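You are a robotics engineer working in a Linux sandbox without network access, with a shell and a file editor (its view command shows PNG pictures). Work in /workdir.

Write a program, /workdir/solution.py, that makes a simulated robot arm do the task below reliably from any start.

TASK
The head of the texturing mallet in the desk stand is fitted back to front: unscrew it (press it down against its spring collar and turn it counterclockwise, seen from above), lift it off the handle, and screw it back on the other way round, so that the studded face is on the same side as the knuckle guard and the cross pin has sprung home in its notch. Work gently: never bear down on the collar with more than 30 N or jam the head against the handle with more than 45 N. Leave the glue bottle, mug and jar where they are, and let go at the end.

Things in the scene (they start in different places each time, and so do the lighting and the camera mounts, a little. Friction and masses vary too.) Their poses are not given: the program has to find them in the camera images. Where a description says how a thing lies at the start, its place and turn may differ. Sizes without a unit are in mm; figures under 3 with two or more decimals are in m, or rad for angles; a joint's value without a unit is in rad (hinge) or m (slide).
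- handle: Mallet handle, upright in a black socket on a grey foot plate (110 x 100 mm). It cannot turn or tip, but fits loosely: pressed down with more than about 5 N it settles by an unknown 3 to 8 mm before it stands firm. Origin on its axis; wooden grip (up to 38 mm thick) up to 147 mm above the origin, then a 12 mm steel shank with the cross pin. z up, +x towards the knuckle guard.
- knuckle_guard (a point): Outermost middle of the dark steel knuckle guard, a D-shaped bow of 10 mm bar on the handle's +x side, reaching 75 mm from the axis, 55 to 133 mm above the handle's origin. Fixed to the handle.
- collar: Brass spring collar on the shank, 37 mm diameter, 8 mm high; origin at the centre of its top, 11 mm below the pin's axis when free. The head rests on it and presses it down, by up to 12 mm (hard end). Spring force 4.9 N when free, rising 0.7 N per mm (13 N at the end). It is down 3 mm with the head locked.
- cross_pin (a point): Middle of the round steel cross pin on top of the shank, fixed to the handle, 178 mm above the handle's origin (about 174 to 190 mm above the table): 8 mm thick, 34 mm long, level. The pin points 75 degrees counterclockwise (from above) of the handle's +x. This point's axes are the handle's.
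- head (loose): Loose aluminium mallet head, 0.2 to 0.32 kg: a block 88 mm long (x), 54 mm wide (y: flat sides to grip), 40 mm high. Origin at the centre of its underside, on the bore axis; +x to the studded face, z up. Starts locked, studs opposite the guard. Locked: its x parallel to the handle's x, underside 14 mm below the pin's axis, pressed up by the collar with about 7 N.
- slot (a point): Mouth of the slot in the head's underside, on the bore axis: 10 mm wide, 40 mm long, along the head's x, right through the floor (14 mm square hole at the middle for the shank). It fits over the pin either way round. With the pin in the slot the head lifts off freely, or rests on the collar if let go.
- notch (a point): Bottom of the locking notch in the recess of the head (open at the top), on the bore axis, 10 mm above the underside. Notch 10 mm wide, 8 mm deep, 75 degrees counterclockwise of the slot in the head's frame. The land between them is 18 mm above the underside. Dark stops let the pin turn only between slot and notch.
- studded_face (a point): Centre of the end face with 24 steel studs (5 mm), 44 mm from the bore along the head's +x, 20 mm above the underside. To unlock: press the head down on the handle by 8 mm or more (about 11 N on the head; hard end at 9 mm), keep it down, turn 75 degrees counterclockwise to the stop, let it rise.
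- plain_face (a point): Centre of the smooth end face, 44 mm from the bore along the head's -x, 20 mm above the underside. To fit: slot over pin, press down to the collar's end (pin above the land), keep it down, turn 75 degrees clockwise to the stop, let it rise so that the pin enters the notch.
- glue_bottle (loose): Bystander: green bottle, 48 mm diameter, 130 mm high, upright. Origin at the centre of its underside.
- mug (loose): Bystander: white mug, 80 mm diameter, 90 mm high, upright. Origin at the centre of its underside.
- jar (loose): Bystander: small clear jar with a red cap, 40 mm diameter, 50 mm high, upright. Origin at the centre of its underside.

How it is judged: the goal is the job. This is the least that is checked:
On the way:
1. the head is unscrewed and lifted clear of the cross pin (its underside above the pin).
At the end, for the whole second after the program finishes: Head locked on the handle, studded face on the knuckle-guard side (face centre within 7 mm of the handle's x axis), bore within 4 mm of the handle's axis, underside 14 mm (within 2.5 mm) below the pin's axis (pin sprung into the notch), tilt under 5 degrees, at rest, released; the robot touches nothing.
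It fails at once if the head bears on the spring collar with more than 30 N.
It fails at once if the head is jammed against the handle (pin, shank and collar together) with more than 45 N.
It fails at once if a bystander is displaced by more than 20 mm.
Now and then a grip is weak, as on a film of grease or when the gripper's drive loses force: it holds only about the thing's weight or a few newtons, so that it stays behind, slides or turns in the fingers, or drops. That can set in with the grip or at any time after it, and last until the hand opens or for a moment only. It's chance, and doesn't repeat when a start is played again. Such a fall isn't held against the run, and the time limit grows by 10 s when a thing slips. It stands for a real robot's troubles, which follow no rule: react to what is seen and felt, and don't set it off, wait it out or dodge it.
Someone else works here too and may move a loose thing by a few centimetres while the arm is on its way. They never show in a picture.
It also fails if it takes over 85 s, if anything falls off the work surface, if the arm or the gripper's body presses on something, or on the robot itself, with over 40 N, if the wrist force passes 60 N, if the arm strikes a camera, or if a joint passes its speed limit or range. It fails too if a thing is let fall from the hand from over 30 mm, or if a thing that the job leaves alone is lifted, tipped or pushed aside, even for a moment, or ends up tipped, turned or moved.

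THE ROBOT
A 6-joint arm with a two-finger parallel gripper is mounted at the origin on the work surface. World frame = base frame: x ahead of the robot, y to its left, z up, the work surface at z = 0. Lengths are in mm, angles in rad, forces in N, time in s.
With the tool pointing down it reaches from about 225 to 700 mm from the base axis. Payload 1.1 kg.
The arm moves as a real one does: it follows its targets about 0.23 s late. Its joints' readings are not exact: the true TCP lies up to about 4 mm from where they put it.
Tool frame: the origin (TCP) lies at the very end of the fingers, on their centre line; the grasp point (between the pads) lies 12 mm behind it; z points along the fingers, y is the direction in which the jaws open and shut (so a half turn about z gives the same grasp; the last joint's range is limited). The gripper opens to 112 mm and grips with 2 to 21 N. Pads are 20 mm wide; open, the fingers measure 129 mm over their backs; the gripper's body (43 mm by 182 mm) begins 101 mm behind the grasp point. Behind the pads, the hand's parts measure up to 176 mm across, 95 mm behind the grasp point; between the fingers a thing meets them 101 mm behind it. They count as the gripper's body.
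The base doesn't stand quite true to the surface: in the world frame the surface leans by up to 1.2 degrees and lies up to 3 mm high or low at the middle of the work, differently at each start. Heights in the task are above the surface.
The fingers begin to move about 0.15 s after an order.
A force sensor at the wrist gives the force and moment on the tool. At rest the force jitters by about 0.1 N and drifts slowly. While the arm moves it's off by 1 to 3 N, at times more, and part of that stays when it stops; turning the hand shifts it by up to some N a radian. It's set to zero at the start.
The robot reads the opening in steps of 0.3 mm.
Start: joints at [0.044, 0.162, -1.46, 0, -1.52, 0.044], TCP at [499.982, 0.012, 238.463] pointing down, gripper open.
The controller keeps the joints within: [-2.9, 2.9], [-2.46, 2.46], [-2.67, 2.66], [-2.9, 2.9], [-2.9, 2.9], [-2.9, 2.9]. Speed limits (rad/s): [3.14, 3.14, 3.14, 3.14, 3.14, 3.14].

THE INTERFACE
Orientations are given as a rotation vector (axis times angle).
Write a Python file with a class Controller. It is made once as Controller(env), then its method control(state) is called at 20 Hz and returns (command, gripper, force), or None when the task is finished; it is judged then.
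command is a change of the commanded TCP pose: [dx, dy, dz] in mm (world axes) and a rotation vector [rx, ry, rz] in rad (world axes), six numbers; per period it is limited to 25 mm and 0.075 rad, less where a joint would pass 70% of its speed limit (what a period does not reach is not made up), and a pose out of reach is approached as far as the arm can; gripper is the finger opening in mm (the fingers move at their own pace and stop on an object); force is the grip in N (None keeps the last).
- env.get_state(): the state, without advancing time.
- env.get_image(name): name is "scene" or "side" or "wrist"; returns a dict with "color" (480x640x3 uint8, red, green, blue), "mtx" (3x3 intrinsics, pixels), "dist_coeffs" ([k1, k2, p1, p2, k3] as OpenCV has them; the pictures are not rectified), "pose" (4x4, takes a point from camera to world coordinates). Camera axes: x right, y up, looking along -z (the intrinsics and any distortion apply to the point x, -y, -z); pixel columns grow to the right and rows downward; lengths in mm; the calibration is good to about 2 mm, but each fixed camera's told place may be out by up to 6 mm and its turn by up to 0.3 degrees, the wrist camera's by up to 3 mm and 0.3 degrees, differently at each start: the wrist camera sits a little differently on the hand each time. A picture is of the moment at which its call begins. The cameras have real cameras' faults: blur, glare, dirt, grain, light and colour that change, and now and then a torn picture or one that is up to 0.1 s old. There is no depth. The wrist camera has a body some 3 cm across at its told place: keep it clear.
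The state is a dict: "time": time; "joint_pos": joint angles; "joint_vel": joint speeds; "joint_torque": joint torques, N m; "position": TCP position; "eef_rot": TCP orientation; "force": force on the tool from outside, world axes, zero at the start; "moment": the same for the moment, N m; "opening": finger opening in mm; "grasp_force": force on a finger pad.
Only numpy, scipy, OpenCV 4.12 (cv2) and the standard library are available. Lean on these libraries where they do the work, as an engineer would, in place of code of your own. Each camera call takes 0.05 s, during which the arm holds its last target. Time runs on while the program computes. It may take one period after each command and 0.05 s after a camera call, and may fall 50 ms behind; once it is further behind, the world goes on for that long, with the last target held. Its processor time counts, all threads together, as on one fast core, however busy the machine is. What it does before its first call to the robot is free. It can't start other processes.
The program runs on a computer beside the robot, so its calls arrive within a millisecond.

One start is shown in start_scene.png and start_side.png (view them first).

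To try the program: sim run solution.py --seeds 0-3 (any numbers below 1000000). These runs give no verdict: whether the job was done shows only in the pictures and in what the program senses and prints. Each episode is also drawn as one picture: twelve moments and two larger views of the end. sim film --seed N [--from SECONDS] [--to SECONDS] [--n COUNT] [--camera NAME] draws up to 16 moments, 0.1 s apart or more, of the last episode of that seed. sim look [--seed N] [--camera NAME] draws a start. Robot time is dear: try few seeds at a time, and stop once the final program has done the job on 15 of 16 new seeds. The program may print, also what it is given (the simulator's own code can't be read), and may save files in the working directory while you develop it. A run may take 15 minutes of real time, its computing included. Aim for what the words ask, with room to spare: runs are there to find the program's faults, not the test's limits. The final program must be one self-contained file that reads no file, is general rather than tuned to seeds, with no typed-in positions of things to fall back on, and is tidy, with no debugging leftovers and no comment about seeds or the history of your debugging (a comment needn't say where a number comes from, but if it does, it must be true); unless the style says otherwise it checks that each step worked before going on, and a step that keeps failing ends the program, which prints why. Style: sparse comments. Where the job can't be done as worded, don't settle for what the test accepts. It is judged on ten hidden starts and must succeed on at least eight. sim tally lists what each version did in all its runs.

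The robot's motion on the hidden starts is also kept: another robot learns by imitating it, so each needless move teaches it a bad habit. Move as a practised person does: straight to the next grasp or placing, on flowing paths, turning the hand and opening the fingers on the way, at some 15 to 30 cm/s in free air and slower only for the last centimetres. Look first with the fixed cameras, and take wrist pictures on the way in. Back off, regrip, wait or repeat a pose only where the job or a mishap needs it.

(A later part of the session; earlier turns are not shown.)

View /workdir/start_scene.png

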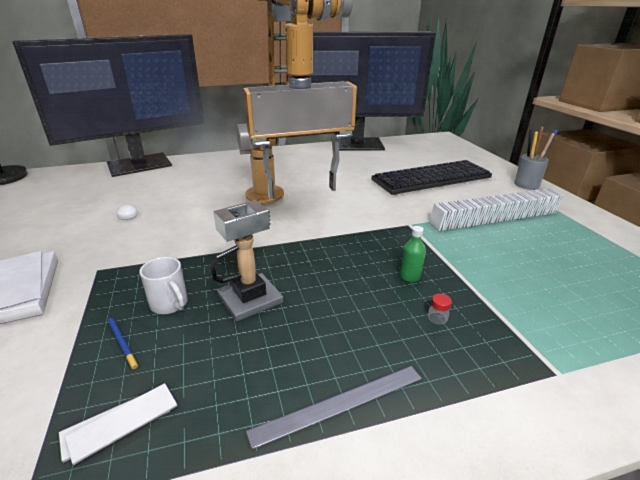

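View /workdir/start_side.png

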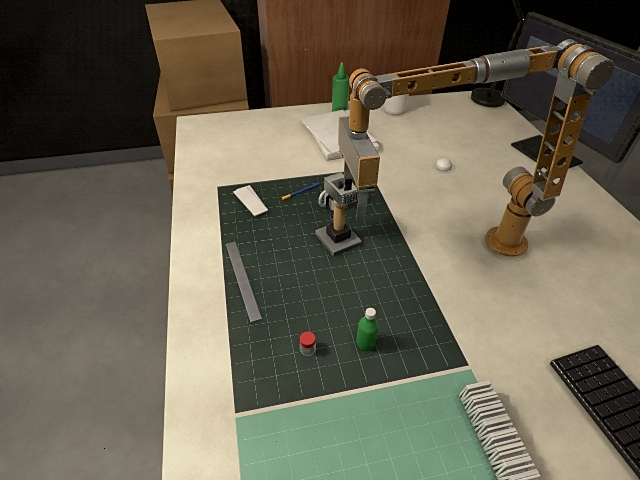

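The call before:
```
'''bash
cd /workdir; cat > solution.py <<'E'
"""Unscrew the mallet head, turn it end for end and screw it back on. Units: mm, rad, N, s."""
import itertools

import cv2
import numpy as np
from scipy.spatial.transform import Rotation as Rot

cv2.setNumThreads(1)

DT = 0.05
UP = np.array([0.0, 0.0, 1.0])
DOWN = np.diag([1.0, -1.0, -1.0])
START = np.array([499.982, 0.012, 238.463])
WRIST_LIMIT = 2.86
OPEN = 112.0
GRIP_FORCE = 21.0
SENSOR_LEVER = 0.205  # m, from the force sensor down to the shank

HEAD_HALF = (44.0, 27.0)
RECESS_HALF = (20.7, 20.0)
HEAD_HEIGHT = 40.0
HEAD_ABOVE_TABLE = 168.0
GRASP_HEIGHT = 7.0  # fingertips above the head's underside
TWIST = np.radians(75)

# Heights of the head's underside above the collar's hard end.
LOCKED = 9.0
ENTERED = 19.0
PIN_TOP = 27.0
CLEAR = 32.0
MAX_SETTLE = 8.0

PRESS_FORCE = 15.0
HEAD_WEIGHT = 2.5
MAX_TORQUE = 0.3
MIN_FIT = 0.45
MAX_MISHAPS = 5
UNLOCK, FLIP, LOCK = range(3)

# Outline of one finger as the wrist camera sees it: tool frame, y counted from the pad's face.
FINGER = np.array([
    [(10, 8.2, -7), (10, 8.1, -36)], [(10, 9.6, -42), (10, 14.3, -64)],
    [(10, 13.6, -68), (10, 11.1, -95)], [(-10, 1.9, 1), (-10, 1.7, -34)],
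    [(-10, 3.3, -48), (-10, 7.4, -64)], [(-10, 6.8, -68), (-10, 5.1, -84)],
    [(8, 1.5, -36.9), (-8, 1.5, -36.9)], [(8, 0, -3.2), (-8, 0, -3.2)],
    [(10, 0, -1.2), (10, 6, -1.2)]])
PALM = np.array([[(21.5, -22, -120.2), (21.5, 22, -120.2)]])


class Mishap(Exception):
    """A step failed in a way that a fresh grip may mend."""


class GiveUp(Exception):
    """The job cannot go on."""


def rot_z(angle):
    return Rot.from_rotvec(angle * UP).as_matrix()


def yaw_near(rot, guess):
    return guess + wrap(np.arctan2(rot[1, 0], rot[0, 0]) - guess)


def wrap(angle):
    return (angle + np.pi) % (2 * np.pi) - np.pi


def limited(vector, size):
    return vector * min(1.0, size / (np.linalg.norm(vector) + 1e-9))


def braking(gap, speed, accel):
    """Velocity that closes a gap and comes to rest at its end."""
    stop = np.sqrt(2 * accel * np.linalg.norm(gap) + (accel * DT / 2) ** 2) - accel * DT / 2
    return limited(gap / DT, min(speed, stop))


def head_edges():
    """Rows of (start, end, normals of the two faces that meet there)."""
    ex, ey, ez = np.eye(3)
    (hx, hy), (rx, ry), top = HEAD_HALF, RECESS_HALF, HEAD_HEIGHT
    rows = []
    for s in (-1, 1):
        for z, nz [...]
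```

```text
seed 1: ran (17.11 s, 0.16 s of it while the program computed)
  peaks (forces smoothed over 0.04 s; joint_speed as a share of its limit): {'wrist_N': 15.5, 'joint_speed': 0.47}
  printed:
       1.31 look grasp    q=0.80 [543.3  80.1 166.7] -0.1 held None 
       2.01 look grasp    q=0.62 [543.4  80.4 167.1] 0.2 held None 
       2.46 look grasp    q=0.74 [544.7  80.2 169. ] 0.3 held [0.9 1.6 4.6] 
       5.71 look twist    q=0.72 [544.3  81.9 154.4] 73.9 held [0.7 0.9 5.2] 
       7.21 look lift     q=0.66 [538.   85.2 185.5] 74.8 held [0.5 1.1 5.8] h=31.1
       9.86 look search   q=0.75 [540.2  77.6 187.4] -103.8 held [1.1 1.5 4. ] h=33.0
      10.76 look lower    q=0.71 [542.6  77.5 173. ] -105.1 held [1.1 1.4 4.1] h=18.6
      13.81 look twist    q=0.67 [542.3  79.8 155.3] -179.3 held [0.9 1.4 4.5] h=0.9
      15.76 look search   q=0.78 [542.9  80.3 162.5] -181.4 held None h=7.2
    Done: the head is locked the other way round.
    e1799224263244031980.pkl grasp 2.5s F[-2,1] S0.4 T0.02|press 1.6s F[1,13] S3.2 T0.01|twist 1.7s F[14,16] S3.5 T0.05|lift 1.5s F[-5,15] S7.5 T0.05|swing 2.6s F[-3,-1] S0.6 T0.04|lower 0.9s F[-3,-2] S0.1 T0.03|press 1.3s F[-3,13] S3.5 T0.03|twist 1.7s F[14,17] S3.7 T0.03|release 1.2s F[2,15] S4.6 T0.06|withdraw 0.8s F[-1,1] S0.9 T0.05|end 0.1s F[-0,-0] S0.1 T0.05
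    mounts [([0.6, 2.7, 0.0], 0.69), ([0.5, 2.8, 0.1], 0.63), ([0.6, 2.7, 0.1], 0.69)]
    seated offset (along,across) [ 0.7 -2.3] width 90.88 j6 [-2.13, 2.32]
seed 1 drawn, picture: /workdir/pics/film_14_1.png
1 run
 0.00 grasp   [ 543.8   81.3  168.1] [-4.6 -1.6 -1.9] z235.5    0.0 [-0.6  0.1] P  0.0 [-0.0  0.0] T0.00 111.6 0
 0.41 grasp   [ 543.8   81.3  168.1] [-11.4 -14.0   3.1] z235.5    0.0 [-0.6  0.1] P  0.1 [-0.0 -0.0] T0.00 111.6 0
 0.51 grasp   [ 543.8   81.3  168.1] [-21.4 -35.1   7.5] z235.6    0.0 [-0.4  0.0] P  0.4 [-0.2 -0.3] T-0.00 111.6 0
 0.61 grasp   [ 543.8   81.3  168.1] [-26.7 -46.1   5.7] z233.8    0.0 [-0.2  0.0] P  0.5 [-0.1 -0.1] T-0.01 111.6 0
 0.71 grasp   [ 543.8   81.3  168.1] [-26.2 -45.3   2.5] z230.6    0.0 [-0.1  0.0] P -1.3 [-0.1 -0.1] T-0.00 111.6 0
 0.81 grasp   [ 543.8   81.3  168.1] [-21.5 -37.0   0.7] z228.8    0.0 [-0.0  0.0] P -0.8 [ 0.0  0.0] T0.00 111.6 0
 0.91 grasp   [ 543.8   81.3  168.1] [-14.7 -23.4  -0.1] z228.0    0.0 [ 0.1  0.0] P -1.1 [ 0.0 -0.0] T0.01 111.6 0
 1.01 grasp   [ 543.8   81.3  168.1] [ -7.3 -10.7   2.5] z227.6    0.0 [ 0.4  0.1] P -0.1 [ 0.1  0.3] T0.01 111.6 0
 1.11 grasp   [ 543.8   81.3  168.1] [-3.9 -3.7 11.4] z227.3    0.0 [ 0.4  0.1] P  0.2 [-0.0  0.1] T0.02 111.6 0
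 1.21 grasp   [ 543.8   81.3  168.1] [-2.8 -0.6 12.1] z225.2    0.0 [ 0.3  0.0] P -0.9 [ 0.0  0.1] T0.01 111.6 0
 1.31 grasp   [ 543.3   80.1  166.7] [-1.9  0.7  8.9] z222.0   -0.1 [ 0.2  0.0] P  0.7 [-0.2  0.0] T0.01 111.6 0
 1.46 grasp   [ 543.3   80.1  166.7] [-0.8  2.3 12.9] z217.1   -0.1 [ 0.2 -0.0] P -0.2 [-0.1  0.0] T0.01 111.6 0
 1.56 grasp   [ 543.3   80.1  166.7] [-0.2  2.3 25.6] z214.7   -0.1 [ 0.2 -0.0] P  0.5 [ 0.0  0.1] T0.01 111.6 0
 1.66 grasp   [ 543.3   80.1  166.7] [  0.1   2.1  29.8] z208.2   -0.1 [ 0.2 -0.1] P -0.0 [-0.0  0.0] T0.01 111.6 0
 1.76 grasp   [ 543.3   80.1  166.7] [-0.1  1.5 23.3] z197.0   -0.1 [ 0.0 -0.1] P -0.1 [ 0.0  0.0] T0.01 111.6 0
 1.86 grasp   [ 543.3   80.1  166.7] [-0.3  0.9 12.3] z186.1   -0.1 [-0.1 -0.1] P  1.1 [-0.0  0.0] T0.01 111.6 0
 1.96 grasp   [ 543.3   80.1  166.7] [-0.4  0.4  5.2] z178.9   -0.1 [-0.1 -0.1] P -0.0 [-0.0  0.1] T0.01 111.6 0
 2.11 grasp   [ 543.4   80.4  167.1] [-0.1 -0.1  1.4] z175.1    0.2 [-0.1 -0.1] P -0.2 [ 0.0  0.0] T0.01 111.6 0
 2.21 grasp   [ 543.4   80.4  167.1] [ 0.1 -0.2  0.7] z174.4    0.2 [-0.0 -0.1] P  0.1 [-0.0 -0.0] T0.00 111.6 0
 2.31 grasp   [ 543.4   80.4  167.1] [ 0.1 -0.2  0.3] z174.0    0.2 [-0.0 -0.1] P  0.2 [ 0.0  0.0] T0.00 108.8 0
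 2.41 grasp   [ 543.4   80.4  167.1] [ 0.1 -0.1  0.0] z173.8    0.2 [-0.0 -0.0] P  0.0 [-0.0  0.0] T0.00 97.0 0
 2.56 press   [ 544.7   80.2  169.0] [-0.3  0.1  2.7] z173.6    0.3 [-0.1  0.0] P  1.5 [-1.4  0.7] T0.01 90.9 21
 2.66 press   [ 544.7   80.3  169.0] [-0.1  0.0  5.5] z173.6    0.3 [-0.1  0.0] P  2.1 [-1.7  0.5] T-0.00 90.9 21
 2.76 press   [ 545.4   80.3  168.6] [ 0.9  0.1  7.3] z173.2    0.1 [ 0.1  0.0] P  5.0 [-2.3  0.3] T0.00 90.9 21
 2.86 press   [ 545.4   80.3  166.7] [ 1.3  0.0  7.4] z171.2    0.0 [ 0.1  0.1] P  5.2 [-2.5  0.4] T-0.01 90.9 21
 2.96 press   [ 545.4   80.3  164.7] [ 1.7 -0.0  7.5] z169.3    0.0 [ 0.2  0.1] P  5.3 [-2.3  0.4] T-0.01 90.9 21
 3.06 press   [ 545.4   80.3  162.9] [ 1.9 -0.1  7.7] z167.5    0.0 [ 0.2  0.1] P  5.2 [-2.0  0.5] T-0.01 90.9 21
 3.16 press   [ 545.4   80.3  161.6] [ 2.2 -0.2  8.3] z166.1    0.0 [ 0.3  0.1] P  6.1 [-2.0  0.6] T-0.01 90.9 21
 3.26 press   [ 545.4   80.3  160.3] [ 2.5 -0.3  8.9] z164.9    0.0 [ 0.3  0.1] P  6.6 [-2.2  0.6] T-0.01 90.9 21
 3.36 press   [ 545.4   80.3  159.2] [ 2.9 -0.4  9.4] z163.8    0.0 [ 0.4  0.1] P  7.6 [-2.3  0.8] T-0.00 90.9 21
 3.46 press   [ 545.4   80.4  158.3] [ 3.2 -0.5  9.9] z162.9    0.0 [ 0.4  0.1] P  8.5 [-2.4  0.7] T-0.00 90.9 21
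 3.56 press   [ 545.3   80.4  157.3] [ 3.6 -0.6 10.2] z161.8    0.0 [ 0.4  0.1] P  8.9 [-2.5  0.6] T0.00 90.9 21
 3.66 press   [ 545.3   80.4  156.3] [ 3.9 -0.7 10.6] z160.9    0.0 [ 0.4  0.0] P  9.3 [-2.5  0.5] T0.01 90.9 21
 3.76 press   [ 545.3   80.4  155.5] [ 4.3 -0.7 10.8] z160.0    0.0 [ 0.4  0.0] P 10.0 [-2.5  0.4] T-0.00 90.9 21
 3.86 press   [ 545.3   80.4  155.1] [ 4.7 -0.8 11.2] z159.6    0.0 [ 0.4  0.0] P 12.1 [-2.7  0.4] T0.01 90.9 21
 3.96 press   [ 545.3   80.4  155.1] [ 5.1 -0.8 11.7] z159.6    0.0 [ 0.4  0.0] P 13.2 [-3.2  0.3] T0.00 90.9 21
 4.06 twist   [ 545.3   80.4  155.1] [ 5.7 -0.7 11.7] z159.6    0.0 [ 0.4  0.0] P 14.2 [-3.4  0.2] T0.00 90.9 21
 4.16 twist   [ 545.4   80.4  155.1] [ 6.2 -0.5 11.7] z159.6    0.3 [ 0.5  0.0] P 14.9 [-3.3  0.2] T-0.01 90.9 21
 4.26 twist   [ 545.9   80.6  155.1] [ 7.0 -0.3 11.7] z159.6    2.6 [ 0.5  0.0] P 14.6 [-2.3  0.4] T-0.03 90.9 21
 4.36 twist   [ 546.1   80.8  155.1] [ 7.4 -0.1 11.7] z159.6    6.9 [ 0.6  0.0] P 14.9 [-1.4  0.7] T-0.04 90.9 21
 4.46 twist   [ 546.1   80.9  155.1] [ 7.5 -0.1 11.7] z159.6   12.3 [ 0.5  0.0] P 15.5 [-1.0  0.7] T-0.04 90.9 21
 4.56 twist   [ 545.8   81.1  155.1] [ 7.3 -0.0 11.7] z159.6   18.3 [ 0.5  0.0] P 15.9 [-0.5  0.9] T-0.04 90.9 21
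 4.66 twist   [ 545.6   81.3  155.1] [  7.1   0.0  11.7] z159.6   24.4 [ 0.4  0.0] P 15.5 [-0.4  0.9] T-0.05 90.9 21
 4.76 twist   [ 545.4   81.5  155.1] [  6.8   0.0  11.7] z159.6   30.7 [ 0.3 -0.0] P 15.2 [-0.5  0.8] T-0.05 90.9 21
 4.86 twist   [ 545.2   81.6  155.0] [  6.7   0.0  11.7] z159.6   37.0 [ 0.2 -0.0] P 15.6 [-0.6  0.7] T-0.05 90.9 21
 4.96 twist   [ 545.0   81.7  155.0] [ 6.6 -0.0 11.7] z159.6   43.3 [ 0.1 -0.0] P 15.2 [-0.6  0.7] T-0.05 90.9 21
 5.06 twist   [ 544.9   81.8  155.0] [ 6.6 -0.1 11.7] z159.6   49.6 [ 0.1 -0.1] P 15.6 [-0.6  0.7] T-0.05 90.9 21
 5.16 twist   [ 544.9   82.0  155.0] [ 6.6 -0.1 11.7] z159.6   55.9 [ 0.0 -0.1] P 15.5 [-0.5  0.8] T-0.04 90.9 21
 5.26 twist   [ 544.8   82.1  155.0] [ 6.8 -0.1 11.7] z159.6   61.7 [ 0.0 -0.1] P 14.5 [-0.5  0.8] T-0.05 90.9 21
 5.36 twist   [ 544.8   82.3  155.0] [ 6.9 -0.2 11.7] z159.6   66.6 [ 0.0 -0.0] P 15.2 [-0.4  0.9] T-0.05 90.9 21
 5.46 twist   [ 544.8   82.4  155.0] [ 7.0 -0.2 11.7] z159.6   70.2 [ 0.0 -0.0] P 14.8 [-0.4  0.8] T-0.05 90.9 21
 5.56 twist   [ 544.7   82.5  155.0] [ 7.1 -0.3 11.7] z159.6   72.6 [ 0.0 -0.0] P 15.3 [-0.3  0.8] T-0.05 90.9 21
 5.66 twist   [ 544.7   82.5  155.0] [ 7.2 -0.4 11.7] z159.6   73.8 [ 0.0 -0.0] P 15.1 [-0.3  0.8] T-0.05 90.9 21
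 5.81 lift    [ 544.3   81.9  154.4] [ 7.2 -0.5  7.2] z159.6   74.2 [ 0.0 -0.0] P 15.0 [-0.3  0.8] T-0.05 90.9 21
 5.91 lift    [ 544.3   81.9  154.4] [ 7.3 -0.6  2.7] z159.6   74.4 [-0.0 -0.0] P 14.4 [-0.3  0.7] T-0.05 90.9 21
 6.01 lift    [ 544.3   81.9  154.5] [ 7.3 -0.7 -1.7] z159.7   74.4 [-0.0  0.1] P 11.6 [-0.3  0.7] T-0.04 90.9 21
 6.11 lift    [ 544.3   81.9  156.0] [ 7.2 -0.8 -4.7] z161.2   74.4 [-0.1  0.1] P  9.4 [ 1.2  0.8] T-0.04 90.9 21
 6.21 lift    [ 544.3   81.9  158.2] [ 6.9 -0.9 -7.1] z163.3   74.4 [-0.2  0.1] P  7.2 [ 2.3  0.9] T-0.04 90.9 21
 6.31 lift    [ 543.2   80.5  160.3] [ 5.5 -2.5 -9.4] z165.5   74.6 [-0.5  0.0] P  5.7 [ 2.2  1.2] T0.03 90.9 21
 6.41 lift    [ 542.6   79.8  162.7] [  4.5  -3.4 -11.5] z167.9   74.6 [-0.7 -0.0] P  4.3 [ 2.3  1.0] T-0.01 90.9 21
 6.51 lift    [ 541.0   78.6  165.5] [  2.5  -4.6 -13.2] z170.7   74.5 [-1.1 -0.2] P  2.0 [ 3.1 -0.1] T0.00 90.9 21
 6.61 lift    [ 540.6   78.6  167.5] [  1.4  -4.5 -14.7] z172.7   74.6 [-1.1 -0.4] P -3.2 [ 5.5 -0.9] T0.01 90.9 21
 6.71 lift    [ 540.6   78.7  169.8] [  0.3  -4.2 -14.8] z175.0   74.6 [-1.2 -0.4] P -4.9 [ 7.3 -1.6] T0.03 90.9 21
 6.81 lift    [ 540.7   78.7  173.0] [ -0.6  -3.9 -14.0] z178.2   74.6 [-1.1 -0.4] P -5.1 [ 6.8 -1.4] T0.03 90.9 21
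 6.91 lift    [ 540.7   78.8  175.9] [ -1.5  -3.6 -13.5] z181.1   74.6 [-1.0 -0.4] P -4.8 [ 5.9 -1.5] T0.03 90.9 21
 7.01 lift    [ 540.5   79.1  178.8] [ -2.4  -3.1 -13.4] z184.0   74.6 [-1.0 -0.3] P -3.5 [ 4.4 -1.4] T-0.00 90.9 21
 7.11 lift    [ 537.8   82.2  182.6] [ -5.4   0.1 -11.9] z187.7   74.4 [-1.2  0.1] P -2.2 [ 0.8 -0.7] T-0.02 90.9 21
 7.21 swing   [ 538.0   85.2  185.5] [-5.7  3.8 -9.2] z191.3   74.8 [-1.0  0.2] P -3.0 [-0.5  0.4] T-0.02 90.9 21
 7.36 swing   [ 542.6   83.9  191.5] [-0.8  3.4 -2.4] z197.2   74.9 [ 0.0  0.3] P -2.2 [ 0.1 -0.0] T-0.02 90.9 21
 7.46 swing   [ 542.0   82.8  193.2] [-0.9  3.2  0.6] z199.0   73.8 [ 0.0  0.2] P -2.1 [ 0.0 -0.0] T-0.00 90.9 21
 7.56 swing   [ 542.2   82.3  194.2] [-0.5  3.3  3.1] z200.0   70.0 [ 0.1  0.2] P -2.6 [-0.3 -0.1] T-0.01 90.9 21
 7.66 swing   [ 542.8   82.1  194.8] [ 0.5  3.7  5.4] z200.6   63.9 [ 0.3  0.2] P -2.7 [-0.1 -0.0] T-0.01 90.9 21
 7.76 swing   [ 543.0   82.0  194.2] [ 1.1  4.2  6.4] z200.0   56.6 [ 0.4  0.2] P -1.6 [-0.0  0.1] T-0.01 90.9 21
 7.86 swing   [ 542.7   81.1  192.7] [ 1.2  3.8  6.2] z198.5   48.7 [ 0.4  0.1] P -2.1 [-0.1  0.0] T-0.00 90.9 21
 7.96 swing   [ 542.3   80.4  191.2] [ 1.1  3.5  5.7] z197.0   40.6 [ 0.3  0.1] P -1.7 [-0.1  0.0] T-0.01 90.9 21
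 8.06 swing   [ 541.9   79.8  189.8] [ 0.9  3.2  5.1] z195.6   32.3 [ 0.2  0.1] P -2.1 [-0.1  0.0] T-0.00 90.9 21
 8.16 swing   [ 541.6   79.4  188.7] [ 0.6  2.8  4.5] z194.5   24.0 [ 0.2  0.0] P -2.4 [-0.1 -0.0] T-0.01 90.9 21
 8.26 swing   [ 541.3   79.0  187.9] [ 0.4  2.6  4.0] z193.7   15.7 [ 0.1  0.0] P -3.1 [-0.1 -0.0] T-0.01 90.9 21
 8.36 swing   [ 541.0   78.8  187.4] [ 0.2  2.4  3.7] z193.2    7.4 [ 0.1  0.0] P -2.4 [-0.0 -0.0] T-0.01 90.9 21
 8.46 swing   [ 540.9   78.6  187.1] [ 0.0  2.2  3.5] z192.9   -0.9 [ 0.1  0.0] P -2.5 [-0.0 -0.0] T0.00 90.9 21
 8.56 swing   [ 540.8   78.4  186.9] [-0.1  2.0  3.5] z192.7   -9.3 [ 0.1  0.0] P -2.8 [-0.1 -0.0] T0.00 90.9 21
 8.66 swing   [ 540.7   78.3  186.9] [-0.2  1.8  3.6] z192.7  -17.7 [ 0.1  0.0] P -3.2 [-0.1 -0.0] T-0.00 90.9 21
 8.76 swing   [ 540.6   78.1  186.9] [-0.4  1.6  3.8] z192.7  -26.1 [ 0.1  0.0] P -2.9 [-0.1 -0.0] T-0.00 90.9 21
 8.86 swing   [ 540.5   78.0  186.9] [-0.6  1.3  3.9] z192.7  -34.5 [ 0.1  0.0] P -2.3 [-0.1  0.0] T-0.00 90.9 21
 8.96 swing   [ 540.4   77.8  186.9] [-0.8  1.1  4.0] z192.7  -42.9 [ 0.1  0.0] P -3.0 [-0.1 -0.0] T-0.01 90.9 21
 9.06 swing   [ 540.3   77.8  187.0] [-1.0  0.9  4.1] z192.7  -51.1 [ 0.1  0.0] P -3.4 [-0.1  0.0] T-0.00 90.9 21
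 9.16 swing   [ 540.1   77.7  186.9] [-1.3  0.7  4.1] z192.7  -59.5 [ 0.1  0.0] P -2.2 [-0.1 -0.0] T-0.01 90.9 21
 9.26 swing   [ 539.8   77.6  186.5] [-1.7  0.5  3.8] z192.3  -67.8 [ 0.0 -0.0] P -1.8 [-0.1 -0.0] T-0.01 90.9 21
 9.36 swing   [ 539.6   77.6  186.0] [-2.2  0.3  3.2] z191.8  -76.1 [-0.1 -0.0] P -2.5 [-0.1 -0.0] T-0.02 90.9 21
 9.46 swing   [ 539.3   77.7  185.4] [-2.7  0.2  2.5] z191.2  -84.4 [-0.1 -0.0] P -3.3 [-0.1 -0.0] T-0.02 90.9 21
 9.56 swing   [ 539.2   77.8  185.2] [-2.9  0.2  2.0] z191.0  -92.1 [-0.2 -0.0] P -2.5 [-0.0 -0.0] T-0.02 90.9 21
 9.66 swing   [ 539.5   78.0  185.3] [-2.8  0.2  1.8] z191.1  -98.1 [-0.1 -0.0] P -2.5 [-0.1 -0.0] T-0.02 90.9 21
 9.76 swing   [ 539.7   78.2  185.5] [-2.7  0.2  1.8] z191.3 -101.9 [-0.1 -0.0] P -2.0 [-0.0 -0.0] T-0.04 90.9 21
 9.86 lower   [ 540.2   77.6  187.4] [-2.4  0.3  2.9] z191.5 -103.8 [-0.1 -0.0] P -2.1 [-0.1 -0.0] T-0.03 90.9 21
10.01 lower   [ 541.3   77.8  186.8] [-1.3  0.5  4.3] z190.8 -104.7 [-0.0 -0.0] P -2.6 [-0.1 -0.0] T-0.03 90.9 21
10.11 lower   [ 542.0   77.9  185.9] [-0.5  0.7  5.3] z189.9 -104.9 [ 0.0 -0.0] P -2.3 [-0.1 -0.0] T-0.03 90.9 21
10.21 lower   [ 543.2   78.1  185.2] [ 0.7  0.8  6.6] z189.2 -105.0 [ 0.1  0.0] P -2.1 [-0.1 -0.0] T-0.02 90.9 21
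10.31 lower   [ 544.0   78.2  184.0] [ 1.5  0.9  7.4] z188.0 -105.0 [ 0.3  0.0] P -2.1 [-0.0  0.0] T-0.03 90.9 21
10.41 lower   [ 543.5   78.1  181.3] [ 1.0  0.9  6.7] z185.3 -105.0 [ 0.1 -0.0] P -2.4 [-0.1 -0.0] T-0.03 90.9 21
10.51 lower   [ 543.1   78.0  178.7] [ 0.6  0.7  6.1] z182.7 -105.0 [ 0.0 -0.0] P -2.4 [-0.1 -0.0] T-0.03 90.9 21
10.61 lower   [ 542.8   77.7  176.3] [ 0.3  0.5  5.7] z180.3 -105.1 [-0.0 -0.0] P -2.8 [-0.1  0.0] T-0.03 90.9 21
10.71 lower   [ 542.7   77.5  174.1] [ 0.2  0.2  5.5] z178.1 -105.1 [-0.1 -0.0] P -2.3 [-0.1  0.0] T-0.03 90.9 21
10.86 press   [ 542.7   77.4  171.0] [ 0.3  0.1  5.5] z175.1 -105.1 [-0.1 -0.0] P -2.5 [ 0.0  0.1] T-0.03 90.9 21
10.96 press   [ 542.7   77.4  169.3] [ 0.3  0.1  6.8] z173.4 -105.1 [-0.0 -0.0] P -1.9 [-0.0  0.3] T-0.03 90.9 21
11.06 press   [ 542.7   77.5  167.9] [ 0.3  0.1  8.4] z172.0 -104.7 [-0.0 -0.0] P -0.9 [-0.5  0.6] T-0.02 90.9 21
11.16 press   [ 542.9   77.5  166.9] [ 0.7 -0.0 10.0] z171.0 -104.8 [ 0.1 -0.0] P  3.1 [-2.1  0.3] T-0.02 90.9 21
11.26 press   [ 543.0   77.5  164.8] [ 1.2 -0.0 10.1] z168.9 -104.9 [ 0.1 -0.0] P  5.0 [-2.9  0.3] T-0.01 90.9 21
11.36 press   [ 543.0   77.5  162.4] [ 1.7 -0.1  9.6] z166.6 -104.9 [ 0.2  0.0] P  6.4 [-3.4  0.2] T-0.01 90.9 21
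11.46 press   [ 543.1   77.5  160.7] [ 2.3 -0.1  9.6] z164.8 -104.9 [ 0.3  0.0] P  6.9 [-3.4  0.1] T-0.01 90.9 21
11.56 press   [ 543.2   77.4  159.4] [ 2.9 -0.2  9.9] z163.5 -105.0 [ 0.3  0.0] P  7.9 [-3.2 -0.0] T-0.02 90.9 21
11.66 press   [ 543.2   77.4  158.2] [ 3.4 -0.2 10.0] z162.3 -105.0 [ 0.4  0.0] P  8.9 [-3.3 -0.0] T-0.03 90.9 21
11.76 press   [ 543.2   77.4  157.1] [ 3.9 -0.2 10.2] z161.3 -105.0 [ 0.4  0.0] P  9.6 [-3.2  0.1] T-0.02 90.9 21
11.86 press   [ 543.2   77.4  156.4] [ 4.3 -0.2 10.5] z160.5 -105.0 [ 0.4  0.0] P 10.4 [-3.2  0.1] T-0.02 90.9 21
11.96 press   [ 543.2   77.4  155.8] [ 4.8 -0.2 10.8] z159.9 -105.0 [ 0.5  0.0] P 11.6 [-3.1  0.1] T-0.03 90.9 21
12.06 press   [ 543.2   77.4  155.7] [ 5.3 -0.2 11.3] z159.9 -105.0 [ 0.5  0.0] P 13.0 [-3.5  0.1] T-0.02 90.9 21
12.16 twist   [ 543.2   77.4  155.7] [ 5.8 -0.2 11.3] z159.8 -105.0 [ 0.5  0.0] P 14.1 [-3.7  0.1] T-0.02 90.9 21
12.26 twist   [ 543.2   77.4  155.7] [ 6.2 -0.2 11.3] z159.8 -105.4 [ 0.5  0.0] P 14.8 [-3.5  0.1] T0.00 90.9 21
12.36 twist   [ 543.2   77.5  155.7] [ 6.5 -0.0 11.3] z159.8 -107.6 [ 0.5  0.1] P 14.6 [-3.3  0.1] T0.03 90.9 21
12.46 twist   [ 543.1   77.7  155.7] [  6.8   0.2  11.3] z159.8 -111.9 [ 0.5  0.1] P 15.5 [-2.9  0.3] T0.03 90.9 21
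12.56 twist   [ 542.9   77.8  155.7] [  6.9   0.3  11.3] z159.8 -117.3 [ 0.5  0.1] P 16.4 [-2.2  0.6] T0.02 90.9 21
12.66 twist   [ 542.5   77.9  155.7] [  6.9   0.3  11.3] z159.8 -123.2 [ 0.4  0.1] P 16.0 [-1.7  0.7] T0.02 90.9 21
12.76 twist   [ 542.1   78.0  155.7] [  6.7   0.4  11.3] z159.8 -129.4 [ 0.3  0.1] P 16.7 [-1.7  0.8] T0.01 90.9 21
12.86 twist   [ 541.7   78.2  155.7] [  6.7   0.5  11.3] z159.8 -135.6 [ 0.2  0.1] P 15.3 [-1.7  1.0] T0.01 90.9 21
12.96 twist   [ 541.4   78.5  155.7] [  6.7   0.6  11.3] z159.8 -141.9 [ 0.2  0.1] P 16.0 [-1.7  1.2] T0.00 90.9 21
13.06 twist   [ 541.3   78.8  155.7] [  6.9   0.7  11.3] z159.8 -148.2 [ 0.1  0.1] P 15.7 [-1.6  1.6] T0.00 90.9 21
13.16 twist   [ 541.2   79.1  155.7] [  7.0   0.8  11.3] z159.8 -154.5 [ 0.1  0.1] P 15.7 [-1.3  1.8] T-0.00 90.9 21
13.26 twist   [ 541.1   79.4  155.7] [  7.2   0.7  11.3] z159.8 -160.8 [ 0.1  0.1] P 15.3 [-1.1  1.9] T-0.00 90.9 21
13.36 twist   [ 541.0   79.7  155.7] [  7.3   0.7  11.3] z159.8 -166.6 [ 0.1  0.1] P 14.8 [-0.8  1.9] T-0.01 90.9 21
13.46 twist   [ 541.0   79.9  155.7] [  7.5   0.6  11.2] z159.8 -171.5 [ 0.1  0.1] P 14.7 [-0.7  1.8] T-0.01 90.9 21
13.56 twist   [ 541.5   79.9  155.7] [  8.1   0.2  11.3] z159.8 -175.3 [ 0.2  0.1] P 15.1 [-0.7  1.2] T-0.01 90.9 21
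13.66 twist   [ 541.9   79.8  155.7] [ 8.5 -0.1 11.3] z159.8 -177.7 [ 0.2  0.0] P 14.8 [-0.6  0.9] T-0.01 90.9 21
13.76 twist   [ 542.1   79.7  155.7] [ 8.8 -0.4 11.3] z159.8 -179.0 [ 0.3  0.0] P 14.7 [-0.6  0.7] T-0.00 90.9 21
13.91 release [ 542.3   79.8  155.3] [ 9.1 -0.5  8.3] z159.8 -179.7 [ 0.2 -0.0] P 14.6 [-0.6  0.6] T-0.00 90.9 21
14.01 release [ 542.3   79.8  155.4] [ 9.2 -0.6  5.3] z159.9 -179.8 [ 0.2 -0.0] P 13.9 [-0.4  0.5] T-0.01 90.9 21
14.11 release [ 542.3   79.7  155.4] [ 9.1 -0.7  2.4] z159.9 -179.9 [ 0.2 -0.0] P 11.2 [ 0.9  0.5] T-0.01 90.9 21
14.21 release [ 542.3   79.7  156.1] [ 8.7 -0.8  0.2] z160.6 -179.9 [ 0.1 -0.1] P  9.1 [ 2.6  0.5] T-0.01 90.9 21
14.31 release [ 542.3   79.7  157.8] [ 8.2 -0.8 -0.6] z162.3 -179.9 [ 0.0 -0.1] P  8.1 [ 3.2  0.5] T-0.01 90.9 21
14.41 release [ 542.3   79.7  159.4] [ 7.7 -0.9 -1.0] z163.9 -180.0 [-0.1 -0.1] P  6.2 [ 3.9  0.6] T-0.04 90.9 21
14.51 release [ 542.2   79.7  160.9] [ 7.0 -1.1 -0.8] z165.4 -180.3 [-0.1 -0.1] P  4.1 [ 4.5  0.7] T-0.06 90.9 21
14.61 release [ 542.3   79.7  162.3] [ 6.3 -1.2 -0.5] z166.8 -180.4 [-0.2 -0.1] P  3.5 [ 4.6  0.7] T-0.05 90.9 21
14.71 release [ 542.3   79.7  163.4] [ 5.7 -1.3  0.0] z167.9 -180.4 [-0.3 -0.1] P  3.2 [ 4.4  0.6] T-0.05 90.9 21
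14.81 release [ 542.3   79.7  164.1] [ 5.0 -1.3  0.7] z168.6 -180.4 [-0.4 -0.1] P  2.4 [ 4.6  0.7] T-0.06 90.9 21
14.91 release [ 540.4   79.1  163.3] [ 2.6 -2.1 -0.0] z167.8 -180.1 [-0.9 -0.1] P  1.9 [ 3.1  0.4] T-0.05 94.0 1
15.01 withdraw [ 536.6   77.9  162.6] [ -0.5  -0.6 -10.1] z166.7 -180.1 [-1.7 -0.2] P  0.2 [-0.1  0.0] T-0.05 105.5 0
15.11 withdraw [ 536.6   77.9  162.6] [  0.9  -0.1 -25.1] z166.7 -180.1 [-1.4 -0.2] P  0.0 [ 0.2 -0.0] T-0.04 110.8 0
15.21 withdraw [ 536.6   77.9  162.6] [ -1.5   0.4 -37.3] z169.5 -180.1 [-1.7 -0.2] P -1.0 [ 0.1  0.0] T-0.05 111.6 0
15.31 withdraw [ 536.6   77.9  162.6] [ -1.6   1.3 -38.8] z181.0 -180.1 [-1.4 -0.1] P -1.2 [-0.0  0.0] T-0.05 111.6 0
15.41 withdraw [ 536.6   77.9  162.6] [ -0.3   2.1 -30.7] z195.9 -180.1 [-0.8 -0.0] P  0.2 [-0.0  0.1] T-0.04 111.6 0
15.51 withdraw [ 536.6   77.9  162.6] [  0.1   1.4 -17.8] z209.8 -180.1 [-0.4  0.0] P  0.2 [-0.0  0.0] T-0.05 111.6 0
15.61 withdraw [ 536.6   77.9  162.6] [-0.6  1.1 -8.0] z219.6 -180.1 [-0.2  0.0] P  0.1 [-0.0  0.0] T-0.04 111.6 0
15.71 withdraw [ 536.6   77.9  162.6] [-1.1  1.3 -3.3] z224.3 -180.1 [-0.1  0.0] P -0.1 [-0.2 -0.0] T-0.05 111.6 0
```

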